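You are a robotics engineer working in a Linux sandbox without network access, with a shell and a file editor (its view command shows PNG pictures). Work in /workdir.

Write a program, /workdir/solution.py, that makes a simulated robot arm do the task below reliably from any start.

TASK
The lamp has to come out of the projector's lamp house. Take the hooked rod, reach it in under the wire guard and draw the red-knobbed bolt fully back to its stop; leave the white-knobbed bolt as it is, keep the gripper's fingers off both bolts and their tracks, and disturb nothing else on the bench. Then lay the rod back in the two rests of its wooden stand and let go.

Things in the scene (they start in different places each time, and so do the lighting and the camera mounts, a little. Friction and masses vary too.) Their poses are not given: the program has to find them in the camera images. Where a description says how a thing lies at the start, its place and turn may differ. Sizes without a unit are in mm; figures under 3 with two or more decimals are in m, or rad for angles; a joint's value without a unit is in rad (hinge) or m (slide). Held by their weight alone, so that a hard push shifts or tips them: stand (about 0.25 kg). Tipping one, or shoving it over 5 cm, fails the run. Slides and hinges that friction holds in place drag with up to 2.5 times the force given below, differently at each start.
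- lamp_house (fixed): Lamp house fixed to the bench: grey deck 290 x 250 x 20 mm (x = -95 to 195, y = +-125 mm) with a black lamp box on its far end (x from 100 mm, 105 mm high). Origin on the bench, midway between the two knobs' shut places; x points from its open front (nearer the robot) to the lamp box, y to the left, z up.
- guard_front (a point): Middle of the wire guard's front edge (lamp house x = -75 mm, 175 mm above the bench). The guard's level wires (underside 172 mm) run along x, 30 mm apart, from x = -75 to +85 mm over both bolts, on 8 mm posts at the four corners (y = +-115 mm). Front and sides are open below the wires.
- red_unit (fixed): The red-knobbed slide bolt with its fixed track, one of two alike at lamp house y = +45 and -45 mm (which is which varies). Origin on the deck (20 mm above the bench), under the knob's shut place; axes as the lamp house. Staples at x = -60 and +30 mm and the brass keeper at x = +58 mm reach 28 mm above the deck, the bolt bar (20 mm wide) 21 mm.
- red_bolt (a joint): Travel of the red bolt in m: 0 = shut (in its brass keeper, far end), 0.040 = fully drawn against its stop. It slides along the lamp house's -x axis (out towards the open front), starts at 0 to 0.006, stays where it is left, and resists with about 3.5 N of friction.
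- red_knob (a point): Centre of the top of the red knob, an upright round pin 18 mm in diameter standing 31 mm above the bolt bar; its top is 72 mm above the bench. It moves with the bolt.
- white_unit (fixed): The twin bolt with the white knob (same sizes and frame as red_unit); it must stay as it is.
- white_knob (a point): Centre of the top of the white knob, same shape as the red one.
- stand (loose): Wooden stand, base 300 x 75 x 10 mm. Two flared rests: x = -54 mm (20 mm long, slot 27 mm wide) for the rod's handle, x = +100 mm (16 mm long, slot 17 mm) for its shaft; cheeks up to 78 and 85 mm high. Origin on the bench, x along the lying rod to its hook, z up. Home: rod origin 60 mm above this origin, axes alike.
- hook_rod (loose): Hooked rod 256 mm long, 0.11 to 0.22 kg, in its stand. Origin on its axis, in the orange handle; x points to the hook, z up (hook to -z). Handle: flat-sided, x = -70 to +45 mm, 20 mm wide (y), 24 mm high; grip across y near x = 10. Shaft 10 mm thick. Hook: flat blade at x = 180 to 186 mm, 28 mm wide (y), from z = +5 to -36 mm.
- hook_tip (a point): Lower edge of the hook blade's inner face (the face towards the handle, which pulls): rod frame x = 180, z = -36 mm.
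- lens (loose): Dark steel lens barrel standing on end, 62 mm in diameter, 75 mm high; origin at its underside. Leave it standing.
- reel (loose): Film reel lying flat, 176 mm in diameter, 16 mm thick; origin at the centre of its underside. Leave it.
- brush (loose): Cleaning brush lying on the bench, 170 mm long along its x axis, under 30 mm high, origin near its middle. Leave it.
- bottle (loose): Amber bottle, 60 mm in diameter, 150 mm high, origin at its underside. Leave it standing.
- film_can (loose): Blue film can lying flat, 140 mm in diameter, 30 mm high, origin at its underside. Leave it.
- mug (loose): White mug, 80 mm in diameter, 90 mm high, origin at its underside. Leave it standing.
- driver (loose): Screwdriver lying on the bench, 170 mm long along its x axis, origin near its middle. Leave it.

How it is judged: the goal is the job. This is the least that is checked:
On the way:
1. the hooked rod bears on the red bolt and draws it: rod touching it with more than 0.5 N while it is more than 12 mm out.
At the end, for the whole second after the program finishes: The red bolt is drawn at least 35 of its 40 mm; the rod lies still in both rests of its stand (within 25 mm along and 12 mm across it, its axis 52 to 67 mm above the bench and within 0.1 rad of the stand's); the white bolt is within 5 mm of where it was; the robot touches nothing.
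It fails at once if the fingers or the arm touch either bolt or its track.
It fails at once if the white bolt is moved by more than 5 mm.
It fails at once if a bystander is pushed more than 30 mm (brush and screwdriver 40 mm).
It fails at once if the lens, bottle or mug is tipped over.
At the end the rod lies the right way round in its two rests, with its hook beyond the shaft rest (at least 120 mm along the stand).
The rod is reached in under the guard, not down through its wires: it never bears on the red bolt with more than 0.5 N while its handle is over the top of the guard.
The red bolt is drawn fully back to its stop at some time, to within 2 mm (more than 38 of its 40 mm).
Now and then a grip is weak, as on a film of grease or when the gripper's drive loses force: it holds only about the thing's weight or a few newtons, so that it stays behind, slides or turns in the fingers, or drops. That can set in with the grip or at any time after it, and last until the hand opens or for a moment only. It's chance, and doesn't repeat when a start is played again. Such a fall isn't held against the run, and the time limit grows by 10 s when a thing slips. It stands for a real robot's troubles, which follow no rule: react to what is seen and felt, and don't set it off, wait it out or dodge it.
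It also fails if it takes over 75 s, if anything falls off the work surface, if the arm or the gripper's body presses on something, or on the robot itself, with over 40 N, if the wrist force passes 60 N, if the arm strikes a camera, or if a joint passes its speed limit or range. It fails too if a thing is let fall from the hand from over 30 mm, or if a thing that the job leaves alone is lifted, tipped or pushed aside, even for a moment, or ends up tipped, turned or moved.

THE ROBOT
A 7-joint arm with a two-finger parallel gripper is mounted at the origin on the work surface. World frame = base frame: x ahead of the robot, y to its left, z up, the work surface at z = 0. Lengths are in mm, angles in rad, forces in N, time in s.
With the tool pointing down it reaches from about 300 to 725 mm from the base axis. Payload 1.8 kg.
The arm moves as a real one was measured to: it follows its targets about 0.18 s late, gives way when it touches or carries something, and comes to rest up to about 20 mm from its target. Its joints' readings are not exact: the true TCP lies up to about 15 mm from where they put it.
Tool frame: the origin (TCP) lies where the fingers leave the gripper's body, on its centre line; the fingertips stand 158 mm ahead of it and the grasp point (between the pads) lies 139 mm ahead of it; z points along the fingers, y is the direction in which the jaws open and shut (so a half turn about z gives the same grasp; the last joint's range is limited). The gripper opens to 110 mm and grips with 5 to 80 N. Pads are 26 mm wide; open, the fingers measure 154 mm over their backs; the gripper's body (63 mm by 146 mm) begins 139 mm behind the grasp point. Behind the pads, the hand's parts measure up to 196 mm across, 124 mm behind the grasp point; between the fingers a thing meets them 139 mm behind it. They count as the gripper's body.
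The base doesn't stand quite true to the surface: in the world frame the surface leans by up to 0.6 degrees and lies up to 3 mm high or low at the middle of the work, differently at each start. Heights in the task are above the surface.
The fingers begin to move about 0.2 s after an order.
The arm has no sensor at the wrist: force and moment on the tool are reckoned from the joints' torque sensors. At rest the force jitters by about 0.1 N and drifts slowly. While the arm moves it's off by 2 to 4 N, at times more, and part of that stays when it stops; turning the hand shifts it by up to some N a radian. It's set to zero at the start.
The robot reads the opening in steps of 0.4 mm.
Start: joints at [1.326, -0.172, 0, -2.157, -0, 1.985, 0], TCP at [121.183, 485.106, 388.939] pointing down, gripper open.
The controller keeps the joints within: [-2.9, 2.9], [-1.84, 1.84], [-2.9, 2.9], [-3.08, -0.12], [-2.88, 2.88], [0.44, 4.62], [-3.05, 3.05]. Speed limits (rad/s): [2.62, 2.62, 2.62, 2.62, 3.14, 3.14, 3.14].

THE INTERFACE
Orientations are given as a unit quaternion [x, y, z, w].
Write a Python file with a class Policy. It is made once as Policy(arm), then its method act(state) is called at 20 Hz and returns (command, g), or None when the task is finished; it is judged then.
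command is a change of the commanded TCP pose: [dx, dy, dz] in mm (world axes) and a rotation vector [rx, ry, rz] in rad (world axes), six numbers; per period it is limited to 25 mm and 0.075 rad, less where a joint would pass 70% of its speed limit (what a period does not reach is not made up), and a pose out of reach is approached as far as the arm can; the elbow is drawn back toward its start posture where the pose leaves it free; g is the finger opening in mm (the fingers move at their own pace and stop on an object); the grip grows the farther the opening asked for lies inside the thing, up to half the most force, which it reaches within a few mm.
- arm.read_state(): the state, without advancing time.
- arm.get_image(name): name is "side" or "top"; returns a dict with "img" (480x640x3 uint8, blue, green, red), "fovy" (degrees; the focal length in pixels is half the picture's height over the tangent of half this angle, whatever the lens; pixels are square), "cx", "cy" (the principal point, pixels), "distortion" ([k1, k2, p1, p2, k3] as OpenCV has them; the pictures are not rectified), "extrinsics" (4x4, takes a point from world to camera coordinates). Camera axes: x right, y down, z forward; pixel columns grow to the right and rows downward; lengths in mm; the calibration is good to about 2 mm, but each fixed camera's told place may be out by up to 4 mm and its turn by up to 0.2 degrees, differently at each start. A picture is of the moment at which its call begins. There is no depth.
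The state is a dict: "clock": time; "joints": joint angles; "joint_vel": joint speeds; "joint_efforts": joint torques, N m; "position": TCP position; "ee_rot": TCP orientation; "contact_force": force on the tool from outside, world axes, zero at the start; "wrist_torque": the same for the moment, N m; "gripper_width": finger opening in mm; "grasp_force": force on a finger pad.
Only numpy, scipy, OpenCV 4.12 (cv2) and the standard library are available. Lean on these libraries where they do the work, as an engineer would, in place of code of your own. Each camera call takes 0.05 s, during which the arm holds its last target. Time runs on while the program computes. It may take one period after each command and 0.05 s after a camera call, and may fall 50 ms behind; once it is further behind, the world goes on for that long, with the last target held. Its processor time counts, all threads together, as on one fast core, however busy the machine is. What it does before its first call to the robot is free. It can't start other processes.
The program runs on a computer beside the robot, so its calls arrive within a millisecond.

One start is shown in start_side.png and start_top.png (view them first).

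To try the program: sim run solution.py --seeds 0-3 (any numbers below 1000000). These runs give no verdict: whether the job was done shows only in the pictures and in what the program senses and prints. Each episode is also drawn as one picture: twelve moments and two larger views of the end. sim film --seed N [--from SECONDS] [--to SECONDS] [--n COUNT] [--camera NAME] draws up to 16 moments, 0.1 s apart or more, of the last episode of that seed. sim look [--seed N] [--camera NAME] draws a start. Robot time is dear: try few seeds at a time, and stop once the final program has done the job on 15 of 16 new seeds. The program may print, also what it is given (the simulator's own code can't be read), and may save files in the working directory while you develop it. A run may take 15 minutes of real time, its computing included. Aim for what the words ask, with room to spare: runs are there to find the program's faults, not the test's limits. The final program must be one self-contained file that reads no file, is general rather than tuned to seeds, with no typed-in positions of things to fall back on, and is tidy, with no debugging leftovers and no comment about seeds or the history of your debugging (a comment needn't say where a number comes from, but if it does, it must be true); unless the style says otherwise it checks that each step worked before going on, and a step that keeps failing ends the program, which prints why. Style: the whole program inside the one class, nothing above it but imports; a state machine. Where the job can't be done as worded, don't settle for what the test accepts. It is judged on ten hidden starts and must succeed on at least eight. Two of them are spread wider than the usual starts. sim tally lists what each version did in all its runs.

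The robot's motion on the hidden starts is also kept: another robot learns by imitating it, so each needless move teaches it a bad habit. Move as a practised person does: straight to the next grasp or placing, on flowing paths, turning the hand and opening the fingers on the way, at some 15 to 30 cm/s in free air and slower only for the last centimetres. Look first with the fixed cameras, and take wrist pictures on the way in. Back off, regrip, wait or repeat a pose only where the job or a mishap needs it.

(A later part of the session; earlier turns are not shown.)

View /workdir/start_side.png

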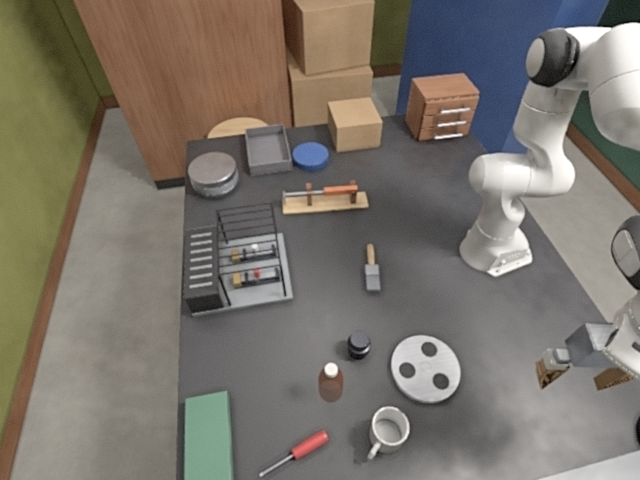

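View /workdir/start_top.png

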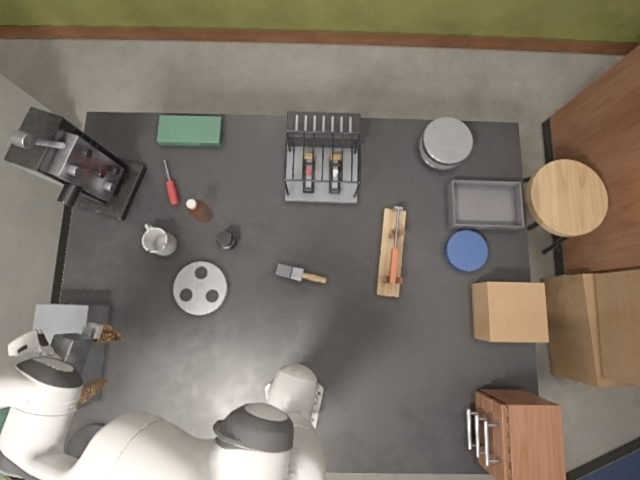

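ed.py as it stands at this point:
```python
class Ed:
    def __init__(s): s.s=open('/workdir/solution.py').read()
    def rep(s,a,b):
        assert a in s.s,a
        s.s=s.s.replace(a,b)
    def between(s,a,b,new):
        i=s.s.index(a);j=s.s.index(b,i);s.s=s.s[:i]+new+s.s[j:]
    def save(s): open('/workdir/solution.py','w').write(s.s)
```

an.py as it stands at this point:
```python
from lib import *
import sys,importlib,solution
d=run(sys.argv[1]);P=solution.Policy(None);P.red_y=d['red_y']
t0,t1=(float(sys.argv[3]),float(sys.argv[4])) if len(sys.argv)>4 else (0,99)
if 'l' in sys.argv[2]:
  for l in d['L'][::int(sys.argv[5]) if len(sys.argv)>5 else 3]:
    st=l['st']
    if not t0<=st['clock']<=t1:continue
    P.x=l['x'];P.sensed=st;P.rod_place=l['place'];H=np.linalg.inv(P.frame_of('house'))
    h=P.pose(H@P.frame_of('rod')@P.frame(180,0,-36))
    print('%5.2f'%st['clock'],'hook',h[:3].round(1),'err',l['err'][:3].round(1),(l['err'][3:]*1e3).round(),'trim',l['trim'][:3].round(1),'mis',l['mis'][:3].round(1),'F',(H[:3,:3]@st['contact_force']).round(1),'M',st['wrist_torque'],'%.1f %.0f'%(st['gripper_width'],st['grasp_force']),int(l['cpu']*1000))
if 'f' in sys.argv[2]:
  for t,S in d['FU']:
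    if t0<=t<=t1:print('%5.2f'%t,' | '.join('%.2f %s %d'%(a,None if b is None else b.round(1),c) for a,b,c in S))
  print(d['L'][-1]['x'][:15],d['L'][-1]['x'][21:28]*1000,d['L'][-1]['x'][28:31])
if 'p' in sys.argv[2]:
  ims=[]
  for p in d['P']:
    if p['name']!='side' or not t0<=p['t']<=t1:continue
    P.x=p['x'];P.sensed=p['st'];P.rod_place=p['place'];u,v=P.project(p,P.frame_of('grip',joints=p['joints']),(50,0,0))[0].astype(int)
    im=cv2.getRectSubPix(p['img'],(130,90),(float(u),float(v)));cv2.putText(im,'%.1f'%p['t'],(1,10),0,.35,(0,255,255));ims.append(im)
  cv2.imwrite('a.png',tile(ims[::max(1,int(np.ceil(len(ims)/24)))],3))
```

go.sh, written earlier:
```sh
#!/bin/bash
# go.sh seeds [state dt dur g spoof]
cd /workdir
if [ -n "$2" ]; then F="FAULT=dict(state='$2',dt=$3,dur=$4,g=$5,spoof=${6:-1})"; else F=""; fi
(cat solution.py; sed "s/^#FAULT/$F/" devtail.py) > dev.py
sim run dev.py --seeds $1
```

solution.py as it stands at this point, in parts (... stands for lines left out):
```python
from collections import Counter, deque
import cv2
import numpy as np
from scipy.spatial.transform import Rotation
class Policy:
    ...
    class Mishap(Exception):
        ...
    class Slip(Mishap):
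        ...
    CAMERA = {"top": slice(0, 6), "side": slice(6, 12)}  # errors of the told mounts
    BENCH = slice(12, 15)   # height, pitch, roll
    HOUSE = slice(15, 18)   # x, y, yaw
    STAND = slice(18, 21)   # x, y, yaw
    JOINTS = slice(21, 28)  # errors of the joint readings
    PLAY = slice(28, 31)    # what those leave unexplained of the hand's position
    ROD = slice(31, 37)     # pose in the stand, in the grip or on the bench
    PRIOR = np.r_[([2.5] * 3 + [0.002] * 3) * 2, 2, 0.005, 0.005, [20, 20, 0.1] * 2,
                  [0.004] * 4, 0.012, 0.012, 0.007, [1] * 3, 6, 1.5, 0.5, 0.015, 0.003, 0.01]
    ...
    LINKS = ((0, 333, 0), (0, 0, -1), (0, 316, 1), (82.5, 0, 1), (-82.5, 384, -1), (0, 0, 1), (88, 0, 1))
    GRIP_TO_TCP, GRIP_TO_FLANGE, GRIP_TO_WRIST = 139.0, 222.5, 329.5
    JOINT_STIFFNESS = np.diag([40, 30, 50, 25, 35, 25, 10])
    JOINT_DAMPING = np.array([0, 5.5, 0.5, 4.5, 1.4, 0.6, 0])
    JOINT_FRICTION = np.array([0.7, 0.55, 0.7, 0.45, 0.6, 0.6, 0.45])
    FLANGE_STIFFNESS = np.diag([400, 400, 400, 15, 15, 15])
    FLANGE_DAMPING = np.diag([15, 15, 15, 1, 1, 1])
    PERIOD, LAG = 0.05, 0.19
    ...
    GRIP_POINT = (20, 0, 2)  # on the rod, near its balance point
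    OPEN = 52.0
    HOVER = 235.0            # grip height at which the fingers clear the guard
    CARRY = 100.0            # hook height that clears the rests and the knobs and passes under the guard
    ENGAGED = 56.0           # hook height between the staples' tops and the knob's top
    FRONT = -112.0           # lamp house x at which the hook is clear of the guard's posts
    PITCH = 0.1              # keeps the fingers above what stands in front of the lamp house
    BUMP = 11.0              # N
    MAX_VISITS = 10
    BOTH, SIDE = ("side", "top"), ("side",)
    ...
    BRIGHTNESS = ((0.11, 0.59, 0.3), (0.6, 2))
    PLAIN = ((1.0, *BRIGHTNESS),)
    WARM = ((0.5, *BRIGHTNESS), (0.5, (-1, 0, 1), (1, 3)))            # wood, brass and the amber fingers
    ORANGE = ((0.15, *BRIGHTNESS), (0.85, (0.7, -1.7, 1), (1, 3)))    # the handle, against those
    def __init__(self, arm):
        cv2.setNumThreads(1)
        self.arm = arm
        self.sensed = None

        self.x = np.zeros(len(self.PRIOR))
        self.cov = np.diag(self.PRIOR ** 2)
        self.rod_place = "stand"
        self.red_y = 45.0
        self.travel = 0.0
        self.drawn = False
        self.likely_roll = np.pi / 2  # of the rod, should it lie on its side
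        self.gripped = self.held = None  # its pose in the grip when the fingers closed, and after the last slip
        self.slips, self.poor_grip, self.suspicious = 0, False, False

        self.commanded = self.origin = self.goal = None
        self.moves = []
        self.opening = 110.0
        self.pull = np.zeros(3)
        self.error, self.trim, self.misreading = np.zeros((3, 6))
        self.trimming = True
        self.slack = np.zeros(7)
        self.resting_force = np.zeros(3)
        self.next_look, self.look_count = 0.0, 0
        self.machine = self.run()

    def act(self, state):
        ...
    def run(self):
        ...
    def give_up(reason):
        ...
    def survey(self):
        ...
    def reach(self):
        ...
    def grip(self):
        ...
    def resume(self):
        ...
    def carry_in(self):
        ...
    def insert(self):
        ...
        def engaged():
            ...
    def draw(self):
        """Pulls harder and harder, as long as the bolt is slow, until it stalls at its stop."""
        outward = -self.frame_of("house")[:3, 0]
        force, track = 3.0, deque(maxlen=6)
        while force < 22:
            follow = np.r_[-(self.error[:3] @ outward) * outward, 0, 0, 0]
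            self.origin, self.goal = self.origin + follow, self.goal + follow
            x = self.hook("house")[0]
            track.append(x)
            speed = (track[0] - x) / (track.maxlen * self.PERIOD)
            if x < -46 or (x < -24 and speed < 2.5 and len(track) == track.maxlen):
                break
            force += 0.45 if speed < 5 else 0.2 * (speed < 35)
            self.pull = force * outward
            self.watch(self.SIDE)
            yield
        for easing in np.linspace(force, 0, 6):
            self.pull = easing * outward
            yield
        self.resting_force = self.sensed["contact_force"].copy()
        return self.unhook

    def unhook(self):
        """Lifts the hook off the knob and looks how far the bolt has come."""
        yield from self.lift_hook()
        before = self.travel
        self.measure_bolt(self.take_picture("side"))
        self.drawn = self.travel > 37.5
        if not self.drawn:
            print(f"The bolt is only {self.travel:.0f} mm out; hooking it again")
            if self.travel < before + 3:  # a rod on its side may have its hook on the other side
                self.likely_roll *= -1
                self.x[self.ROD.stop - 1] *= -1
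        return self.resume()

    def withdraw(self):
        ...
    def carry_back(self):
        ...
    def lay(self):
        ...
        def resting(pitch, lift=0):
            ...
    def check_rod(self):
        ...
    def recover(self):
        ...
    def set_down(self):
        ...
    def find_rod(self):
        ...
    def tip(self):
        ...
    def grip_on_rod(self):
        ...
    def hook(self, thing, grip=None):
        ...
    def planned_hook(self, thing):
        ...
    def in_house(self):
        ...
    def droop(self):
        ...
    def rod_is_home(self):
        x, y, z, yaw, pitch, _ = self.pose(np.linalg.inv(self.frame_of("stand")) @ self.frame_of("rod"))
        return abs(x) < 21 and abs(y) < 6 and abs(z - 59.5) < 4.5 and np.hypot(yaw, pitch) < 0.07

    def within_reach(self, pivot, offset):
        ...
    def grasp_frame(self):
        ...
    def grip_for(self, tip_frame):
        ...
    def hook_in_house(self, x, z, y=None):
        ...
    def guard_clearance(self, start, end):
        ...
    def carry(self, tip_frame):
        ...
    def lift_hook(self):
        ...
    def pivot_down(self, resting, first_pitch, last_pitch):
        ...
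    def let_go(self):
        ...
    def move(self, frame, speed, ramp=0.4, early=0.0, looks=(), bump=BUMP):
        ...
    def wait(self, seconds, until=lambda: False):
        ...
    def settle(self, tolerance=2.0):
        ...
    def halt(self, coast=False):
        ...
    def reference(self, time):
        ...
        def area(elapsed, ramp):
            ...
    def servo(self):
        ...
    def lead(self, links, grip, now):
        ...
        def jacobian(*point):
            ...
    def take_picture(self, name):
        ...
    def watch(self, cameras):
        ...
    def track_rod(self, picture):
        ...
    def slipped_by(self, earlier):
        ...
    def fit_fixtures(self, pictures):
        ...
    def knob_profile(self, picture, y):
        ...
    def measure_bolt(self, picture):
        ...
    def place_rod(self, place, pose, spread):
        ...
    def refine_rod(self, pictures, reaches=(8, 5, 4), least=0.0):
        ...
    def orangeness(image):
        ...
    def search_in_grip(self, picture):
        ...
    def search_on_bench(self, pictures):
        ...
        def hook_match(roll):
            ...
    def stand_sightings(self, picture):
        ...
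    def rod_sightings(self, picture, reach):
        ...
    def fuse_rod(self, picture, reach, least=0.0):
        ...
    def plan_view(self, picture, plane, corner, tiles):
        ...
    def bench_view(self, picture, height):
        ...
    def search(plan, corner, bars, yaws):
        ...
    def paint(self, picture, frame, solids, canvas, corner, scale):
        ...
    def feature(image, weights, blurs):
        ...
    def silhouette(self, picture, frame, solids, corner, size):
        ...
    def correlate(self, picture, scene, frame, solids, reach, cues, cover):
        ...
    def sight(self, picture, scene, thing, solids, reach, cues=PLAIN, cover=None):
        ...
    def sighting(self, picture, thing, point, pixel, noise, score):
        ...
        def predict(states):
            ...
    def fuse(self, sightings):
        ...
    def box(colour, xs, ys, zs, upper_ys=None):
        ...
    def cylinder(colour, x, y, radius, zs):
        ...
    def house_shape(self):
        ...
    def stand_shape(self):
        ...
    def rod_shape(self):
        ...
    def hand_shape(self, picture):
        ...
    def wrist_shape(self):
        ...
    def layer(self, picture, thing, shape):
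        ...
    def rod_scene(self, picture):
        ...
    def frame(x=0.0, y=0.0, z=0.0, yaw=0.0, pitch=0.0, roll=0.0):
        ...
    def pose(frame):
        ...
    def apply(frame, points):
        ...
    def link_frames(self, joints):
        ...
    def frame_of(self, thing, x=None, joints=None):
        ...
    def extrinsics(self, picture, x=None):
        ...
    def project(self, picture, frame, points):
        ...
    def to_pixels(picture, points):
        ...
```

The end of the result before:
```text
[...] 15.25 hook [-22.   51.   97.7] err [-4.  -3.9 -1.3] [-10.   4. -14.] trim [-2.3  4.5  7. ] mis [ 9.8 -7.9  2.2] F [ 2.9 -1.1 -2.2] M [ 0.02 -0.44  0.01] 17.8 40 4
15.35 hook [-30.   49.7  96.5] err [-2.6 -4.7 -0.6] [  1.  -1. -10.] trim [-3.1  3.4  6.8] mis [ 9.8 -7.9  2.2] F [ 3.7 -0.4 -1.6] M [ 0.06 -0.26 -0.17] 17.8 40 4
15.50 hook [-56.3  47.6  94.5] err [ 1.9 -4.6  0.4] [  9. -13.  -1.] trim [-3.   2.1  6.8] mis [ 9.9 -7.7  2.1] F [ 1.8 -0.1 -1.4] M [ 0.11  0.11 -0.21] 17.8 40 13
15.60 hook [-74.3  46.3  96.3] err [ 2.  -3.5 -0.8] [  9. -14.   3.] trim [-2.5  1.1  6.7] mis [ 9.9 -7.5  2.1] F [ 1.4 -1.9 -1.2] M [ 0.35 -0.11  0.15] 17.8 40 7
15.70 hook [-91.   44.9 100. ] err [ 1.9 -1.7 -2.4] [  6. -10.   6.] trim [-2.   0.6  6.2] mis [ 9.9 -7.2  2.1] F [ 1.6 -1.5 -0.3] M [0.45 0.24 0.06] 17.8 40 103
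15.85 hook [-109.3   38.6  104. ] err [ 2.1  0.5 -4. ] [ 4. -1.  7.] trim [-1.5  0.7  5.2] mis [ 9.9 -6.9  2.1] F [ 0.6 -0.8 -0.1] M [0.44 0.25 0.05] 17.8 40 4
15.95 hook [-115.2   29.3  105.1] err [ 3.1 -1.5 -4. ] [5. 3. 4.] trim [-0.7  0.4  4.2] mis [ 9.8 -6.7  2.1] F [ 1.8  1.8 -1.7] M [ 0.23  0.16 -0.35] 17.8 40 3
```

```bash
cd /workdir && cp solution.py v19.py && cat > e1.py <<'EOF'
from ed import *
e=Ed()
e.rep('''        force, track = 3.0, deque(maxlen=6)
        while force < 22:
            follow = np.r_[-(self.error[:3] @ outward) * outward, 0, 0, 0]
''','''        slope = outward - (0, 0, 0.13)  # the hook sinks on its way, as the push at the stop will raise it
        force, track, idle_trim = 3.0, deque(maxlen=6), self.trim.copy()
        self.met_stop = False
        while force < 22:
            follow = np.r_[-(self.error[:3] @ outward) * slope, 0, 0, 0]
''')
e.rep('''            if x < -46 or (x < -24 and speed < 2.5 and len(track) == track.maxlen):
                break
''','''            self.met_stop = x < -24 and speed < 2.5 and len(track) == track.maxlen
            if self.met_stop or x < -46:
                break
''')
e.rep('''        for easing in np.linspace(force, 0, 6):
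            self.pull = easing * outward
            yield
''','''        loaded_trim = self.trim.copy()
        for part in np.linspace(1, 0, 6):
            self.pull, self.trim = part * force * outward, idle_trim + part * (loaded_trim - idle_trim)
            yield
''')
e.rep('''        self.drawn = self.travel > 37.5
        if not self.drawn:
            print(f"The bolt is only {self.travel:.0f} mm out; hooking it again")
''','''        self.drawn = self.met_stop and self.travel > 36
        if not self.drawn:
            print(f"The bolt, {self.travel:.0f} mm out, is not surely at its stop; hooking it again")
''')
e.rep('''        self.drawn = False
''','''        self.met_stop = self.drawn = False
''')
e.rep('abs(z - 59.5) < 4.5','abs(z - 59.5) < 6')
e.save()
EOF
python3 e1.py && ./go.sh 23 && ls -t runs | head -1
```

```text
seed 23: ran (21.67 s, 0.22 s of it while the program computed)
  peaks (forces smoothed over 0.04 s; joint_speed as a share of its limit): {'wrist_N': 14.27, 'joint_speed': 0.3}
  printed:
    0.0 survey > 0.0 reach > 5.4 grip > 5.8 carry_in > 8.7 insert > 10.7 draw[rod [-20.8  -0.1   0.6] [-0.   -0.01 -0.  ] hook [ 14.5 -46.2  56.9] tr 4.3] > 14.0 unhook[rod [-22.   -0.1   0.3] [ 0.   -0.02 -0.  ] hook [-33.  -46.   52.7] tr 4.3] > 14.9 withdraw > 15.5 carry_back > 17.7 lay > 19.4 check_rod[rod [ 0.  0. 60.] [ 0.  0. -0.] hook [ 175.3 -272.3   81.3] tr 40.9]
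    END 20.3 drawn True travel 40.9 stand [-0.46 -0.17 60.36  0.    0.01  0.  ] dq [ 2.  2.  6. -2. 21. -9. -3.] house [603.01  19.78  -0.34] /workdir/runs/r25.pkl
seed 23 drawn, picture: /workdir/pics/film_42_23.png
1 run
r25.pkl
```

```bash
cd /workdir && python3 an.py 25 l 10.6 15.6 2 | cut -c1-200
```

View /workdir/pics/film_42_23.png

```text
10.72 hook [ 14.5 -46.2  56.9] err [1.  1.  0.5] [-2. -1.  1.] trim [-0.2  3.2  4.1] mis [ 4.6 -7.4  2.8] F [-4.3 -7.6 -1.3] M [ 0.23 -0.47  0.61] 17.8 40 7
10.82 hook [ 13.4 -45.3  53.2] err [0.6 0.5 2.3] [-3. -4.  2.] trim [-0.1  3.3  4.6] mis [ 4.5 -7.3  2.8] F [-2.8 -8.3 -2.6] M [-0.05 -0.34  0.4 ] 17.8 40 5
10.97 hook [  8.8 -44.3  49.3] err [ 3.  -0.9  4.9] [ -8. -11.   4.] trim [0.5 3.2 5.7] mis [ 4.5 -7.2  2.7] F [-1.3 -6.9 -2.9] M [-0.1  -0.29  0.13] 17.8 40 3
11.07 hook [  5.8 -43.6  47.1] err [ 1.1 -0.5  5.9] [-10. -15.   6.] trim [0.8 3.1 7.1] mis [ 4.5 -7.2  2.7] F [-1.4 -7.9 -2.2] M [ 0.05 -0.35  0.11] 17.8 40 5
11.17 hook [  6.4 -43.1  47.9] err [-0.2 -0.1  5.9] [-11. -15.   6.] trim [0.8 3.  8.7] mis [ 4.4 -7.1  2.6] F [ 0.9 -8.1 -2.3] M [-0.16 -1.18  0.15] 17.8 40 140
11.32 hook [  6.1 -43.5  49.4] err [0.1 0.2 4.7] [-11. -13.   6.] trim [ 0.9  3.1 10. ] mis [ 4.3 -7.1  2.6] F [ 1.6 -8.2 -2. ] M [-0.27 -1.72  0.28] 17.8 40 5
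11.42 hook [  6.  -43.8  51.2] err [0.3 0.4 3.3] [-11. -10.   5.] trim [ 0.9  3.2 10.9] mis [ 4.2 -7.   2.6] F [ 1.8 -7.6 -2.3] M [-0.35 -1.99  0.4 ] 17.8 40 5
11.57 hook [  5.7 -44.5  53.8] err [0.5 0.5 1.2] [-8. -5.  4.] trim [ 1.   3.3 11.4] mis [ 4.2 -7.   2.6] F [ 3.8 -7.8 -1.6] M [-0.38 -2.37  0.24] 17.8 40 8
11.67 hook [  5.5 -44.8  55. ] err [0.3 0.6 0.4] [-6. -3.  4.] trim [ 1.1  3.5 11.6] mis [ 4.1 -7.   2.6] F [ 4.8 -7.7 -2.4] M [-0.53 -2.6   0.23] 17.8 40 6
11.77 hook [  5.1 -45.1  55.1] err [0.3 0.7 0.3] [-5. -1.  4.] trim [ 1.2  3.6 11.6] mis [ 4.  -6.9  2.6] F [ 5.9 -7.5 -2.9] M [-0.67 -2.91  0.23] 17.8 40 135
11.92 hook [  3.6 -45.3  54.1] err [0.8 0.7 0.9] [-4. -3.  4.] trim [ 1.4  3.8 11.9] mis [ 3.9 -6.8  2.6] F [ 5.7 -7.  -1.7] M [-0.52 -3.06  0.26] 17.8 40 4
12.02 hook [  2.3 -45.3  53.4] err [0.9 0.6 1.3] [-3. -4.  5.] trim [ 1.7  4.  12.2] mis [ 3.8 -6.8  2.5] F [ 6.  -7.3 -1.6] M [-0.51 -3.08  0.22] 17.8 40 5
12.17 hook [ -0.2 -45.3  52.5] err [1.8 0.1 1.7] [-3. -6.  6.] trim [ 2.   4.  12.6] mis [ 3.7 -6.8  2.6] F [ 5.3 -6.7 -2.1] M [-0.62 -3.07  0.36] 17.8 40 4
12.27 hook [ -1.7 -45.3  52.5] err [0.9 0.4 1.4] [-3. -6.  7.] trim [ 2.3  4.1 13. ] mis [ 3.7 -6.7  2.6] F [ 5.  -7.  -3.1] M [-0.73 -3.01  0.42] 17.8 40 2
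12.37 hook [ -3.6 -45.3  52.4] err [1.2 0.4 1.1] [-4. -7.  7.] trim [ 2.6  4.2 13.3] mis [ 3.7 -6.7  2.6] F [ 5.2 -6.  -3.1] M [-0.68 -3.08  0.46] 17.8 40 148
12.52 hook [ -7.5 -45.4  52.3] err [1.5 0.5 0.7] [-5. -8.  8.] trim [ 3.1  4.3 13.5] mis [ 3.6 -6.7  2.6] F [ 6.2 -5.3 -3.1] M [-0.67 -3.04  0.29] 17.8 40 5
12.62 hook [ -9.9 -45.4  52.2] err [1.4 0.4 0.3] [-4. -9.  8.] trim [ 3.5  4.4 13.6] mis [ 3.6 -6.7  2.6] F [ 7.3 -4.7 -3.7] M [-0.78 -3.03  0.13] 17.8 40 6
12.77 hook [-14.8 -45.4  51.5] err [ 3.4 -0.4  0.4] [ -3. -11.   6.] trim [ 4.1  4.4 13.7] mis [ 3.5 -6.6  2.6] F [ 5.8 -5.4 -3.1] M [-0.67 -3.08  0.34] 17.8 40 4
12.87 hook [-17.9 -45.5  51.1] err [1.6 0.2 0.1] [ -2. -11.   6.] trim [ 4.6  4.5 13.7] mis [ 3.5 -6.6  2.6] F [ 5.4 -5.8 -3.5] M [-0.73 -3.08  0.4 ] 17.8 40 2
12.97 hook [-21.  -45.4  50.9] err [1.7 0.1 0.1] [ -2. -11.   5.] trim [ 5.   4.5 13.8] mis [ 3.5 -6.5  2.6] F [ 5.6 -6.1 -3.4] M [-0.8  -3.14  0.42] 17.8 40 130
13.12 hook [-26.9 -45.4  50. ] err [ 2.  -0.2  0.3] [ -1. -11.   5.] trim [ 5.8  4.4 13.9] mis [ 3.5 -6.5  2.6] F [ 4.2 -5.2 -2.5] M [-0.64 -3.17  0.63] 17.8 40 6
13.22 hook [-30.3 -45.5  49.8] err [ 1.7 -0.   0.1] [ -1. -10.   5.] trim [ 6.2  4.4 13.9] mis [ 3.5 -6.4  2.6] F [ 5.3 -6.  -1.5] M [-0.51 -3.25  0.46] 17.8 40 5
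13.37 hook [-33.8 -45.4  50.3] err [ 2.1 -0.5  0.4] [ 0. -4.  2.] trim [ 6.7  4.3 14. ] mis [ 3.4 -6.2  2.6] F [ 7.5 -7.7 -3.4] M [-1.01 -3.91  0.44] 17.8 40 4
13.47 hook [-33.8 -45.8  50.9] err [0.3 0.4 0.6] [2. 4. 0.] trim [ 6.8  4.4 14.1] mis [ 3.4 -6.1  2.5] F [ 8.5 -8.9 -4.4] M [-1.04 -4.22  0.46] 17.8 40 5
13.57 hook [-33.7 -45.9  51.5] err [0.3 0.6 1. ] [ 2.  9. -1.] trim [ 6.9  4.5 14.3] mis [ 3.3 -6.   2.6] F [ 9.8 -8.2 -4.7] M [-1.24 -4.56  0.4 ] 17.8 40 139
13.72 hook [-33.8 -46.1  52. ] err [0.4 0.7 1. ] [ 3. 12. -3.] trim [ 5.5  4.3 12.4] mis [ 3.3 -5.9  2.6] F [10.3 -8.5 -5.6] M [-1.5  -4.72  0.41] 17.8 40 3
13.82 hook [-33.7 -46.1  52.4] err [0.3 0.7 0.7] [ 4. 13. -3.] trim [2.6 3.7 8.3] mis [ 3.2 -5.8  2.6] F [10.3 -8.5 -5.2] M [-1.45 -4.49  0.32] 17.8 40 4
13.92 hook [-33.3 -46.1  52.6] err [-0.1  0.8  0.6] [ 4. 14. -4.] trim [-0.4  3.1  4.1] mis [ 3.2 -5.8  2.6] F [ 5.5 -9.1 -4.4] M [-0.94 -2.97  0.35] 17.8 40 5
14.02 hook [-32.7 -46.   53. ] err [-0.6  1.   0.5] [ 4. 15. -4.] trim [-0.5  3.4  4.3] mis [ 3.2 -5.8  2.6] F [ 0.7 -9.6 -3.1] M [-0.29 -1.32  0.27] 17.8 40 4
14.12 hook [-32.3 -45.9  53.7] err [-1.   1.3  0.3] [ 1. 16. -2.] trim [-0.7  3.7  4.4] mis [ 3.2 -5.8  2.6] F [-2.3 -9.3 -2.7] M [-0.22 -0.53  0.39] 17.8 40 134
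14.27 hook [-32.  -45.2  52.6] err [-0.9  0.7  0.4] [ 1. 10.  0.] trim [-1.   3.9  4.5] mis [ 3.2 -5.8  2.6] F [-3.6 -8.5 -3.8] M [-0.24 -0.38  0.5 ] 17.8 40 3
14.37 hook [-31.3 -45.3  52. ] err [ 1.5 -0.   0. ] [0. 2. 3.] trim [-0.8  4.   4.5] mis [ 3.2 -5.9  2.6] F [-4.4 -7.2 -3.1] M [-0.05 -0.33  0.65] 17.8 40 4
14.52 hook [-29.2 -46.5  55.5] err [ 2.3  0.7 -0. ] [ 1. -4.  4.] trim [-0.2  4.1  4.5] mis [ 3.2 -5.9  2.5] F [-3.5 -6.2 -0.8] M [ 0.11 -0.42  0.51] 17.8 40 3
14.62 hook [-27.5 -46.4  60.4] err [0.5 1.2 2.5] [ 3. -7.  4.] trim [0.1 4.3 4.9] mis [ 3.2 -6.   2.5] F [-3.6 -6.3 -2.8] M [-0.06 -0.41  0.55] 17.8 40 2
14.72 hook [-26.6 -45.5  68.7] err [-0.8  0.8  4.3] [  2. -10.   5.] trim [-0.   4.6  6. ] mis [ 3.2 -6.2  2.5] F [-2.7 -7.7 -5.4] M [-0.47 -0.22  0.37] 17.8 40 135
14.87 hook [-24.7 -43.7  85.2] err [-2.8  0.1  3.1] [-0. -7.  2.] trim [-0.7  4.6  6.9] mis [ 3.2 -6.3  2.5] F [-1.8 -7.8 -1.2] M [ 0.07 -0.44  0.22] 17.8 40 32
15.02 hook [-24.7 -43.3  97.3] err [-2.6 -0.1 -0.6] [-2. -1. -0.] trim [-1.4  4.6  6.9] mis [ 3.1 -6.4  2.5] F [-1.1 -7.6 -3. ] M [-0.24 -0.25  0.07] 17.8 40 137
15.17 hook [-25.8 -43.  101.4] err [-1.8 -0.5 -3.8] [-3.  0. -1.] trim [-1.9  4.5  6. ] mis [ 3.  -6.5  2.5] F [-0.8 -7.3 -2.5] M [-0.21 -0.32  0.15] 17.8 40 5
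15.27 hook [-30.1 -42.6 100.5] err [-1.2 -1.1 -3. ] [-5. -1.  0.] trim [-2.2  4.3  5.1] mis [ 2.9 -6.5  2.4] F [-0.6 -6.3 -1.4] M [-0.03 -0.58  0.27] 17.8 40 6
15.42 hook [-49.6 -43.2  96.9] err [ 1.  -2.   0.4] [-3. -8.  5.] trim [-2.2  3.8  4.9] mis [ 2.9 -6.4  2.5] F [-1.7 -7.3 -1.5] M [ 0.18 -0.43  0.15] 17.8 40 2
15.52 hook [-65.4 -43.1  96.5] err [-0.4 -1.8  1.3] [-2. -8.  4.] trim [-2.2  3.3  5.2] mis [ 3.  -6.2  2.5] F [-2.7 -6.9 -1.3] M [ 0.1  -0.6   0.51] 17.8 40 6
```

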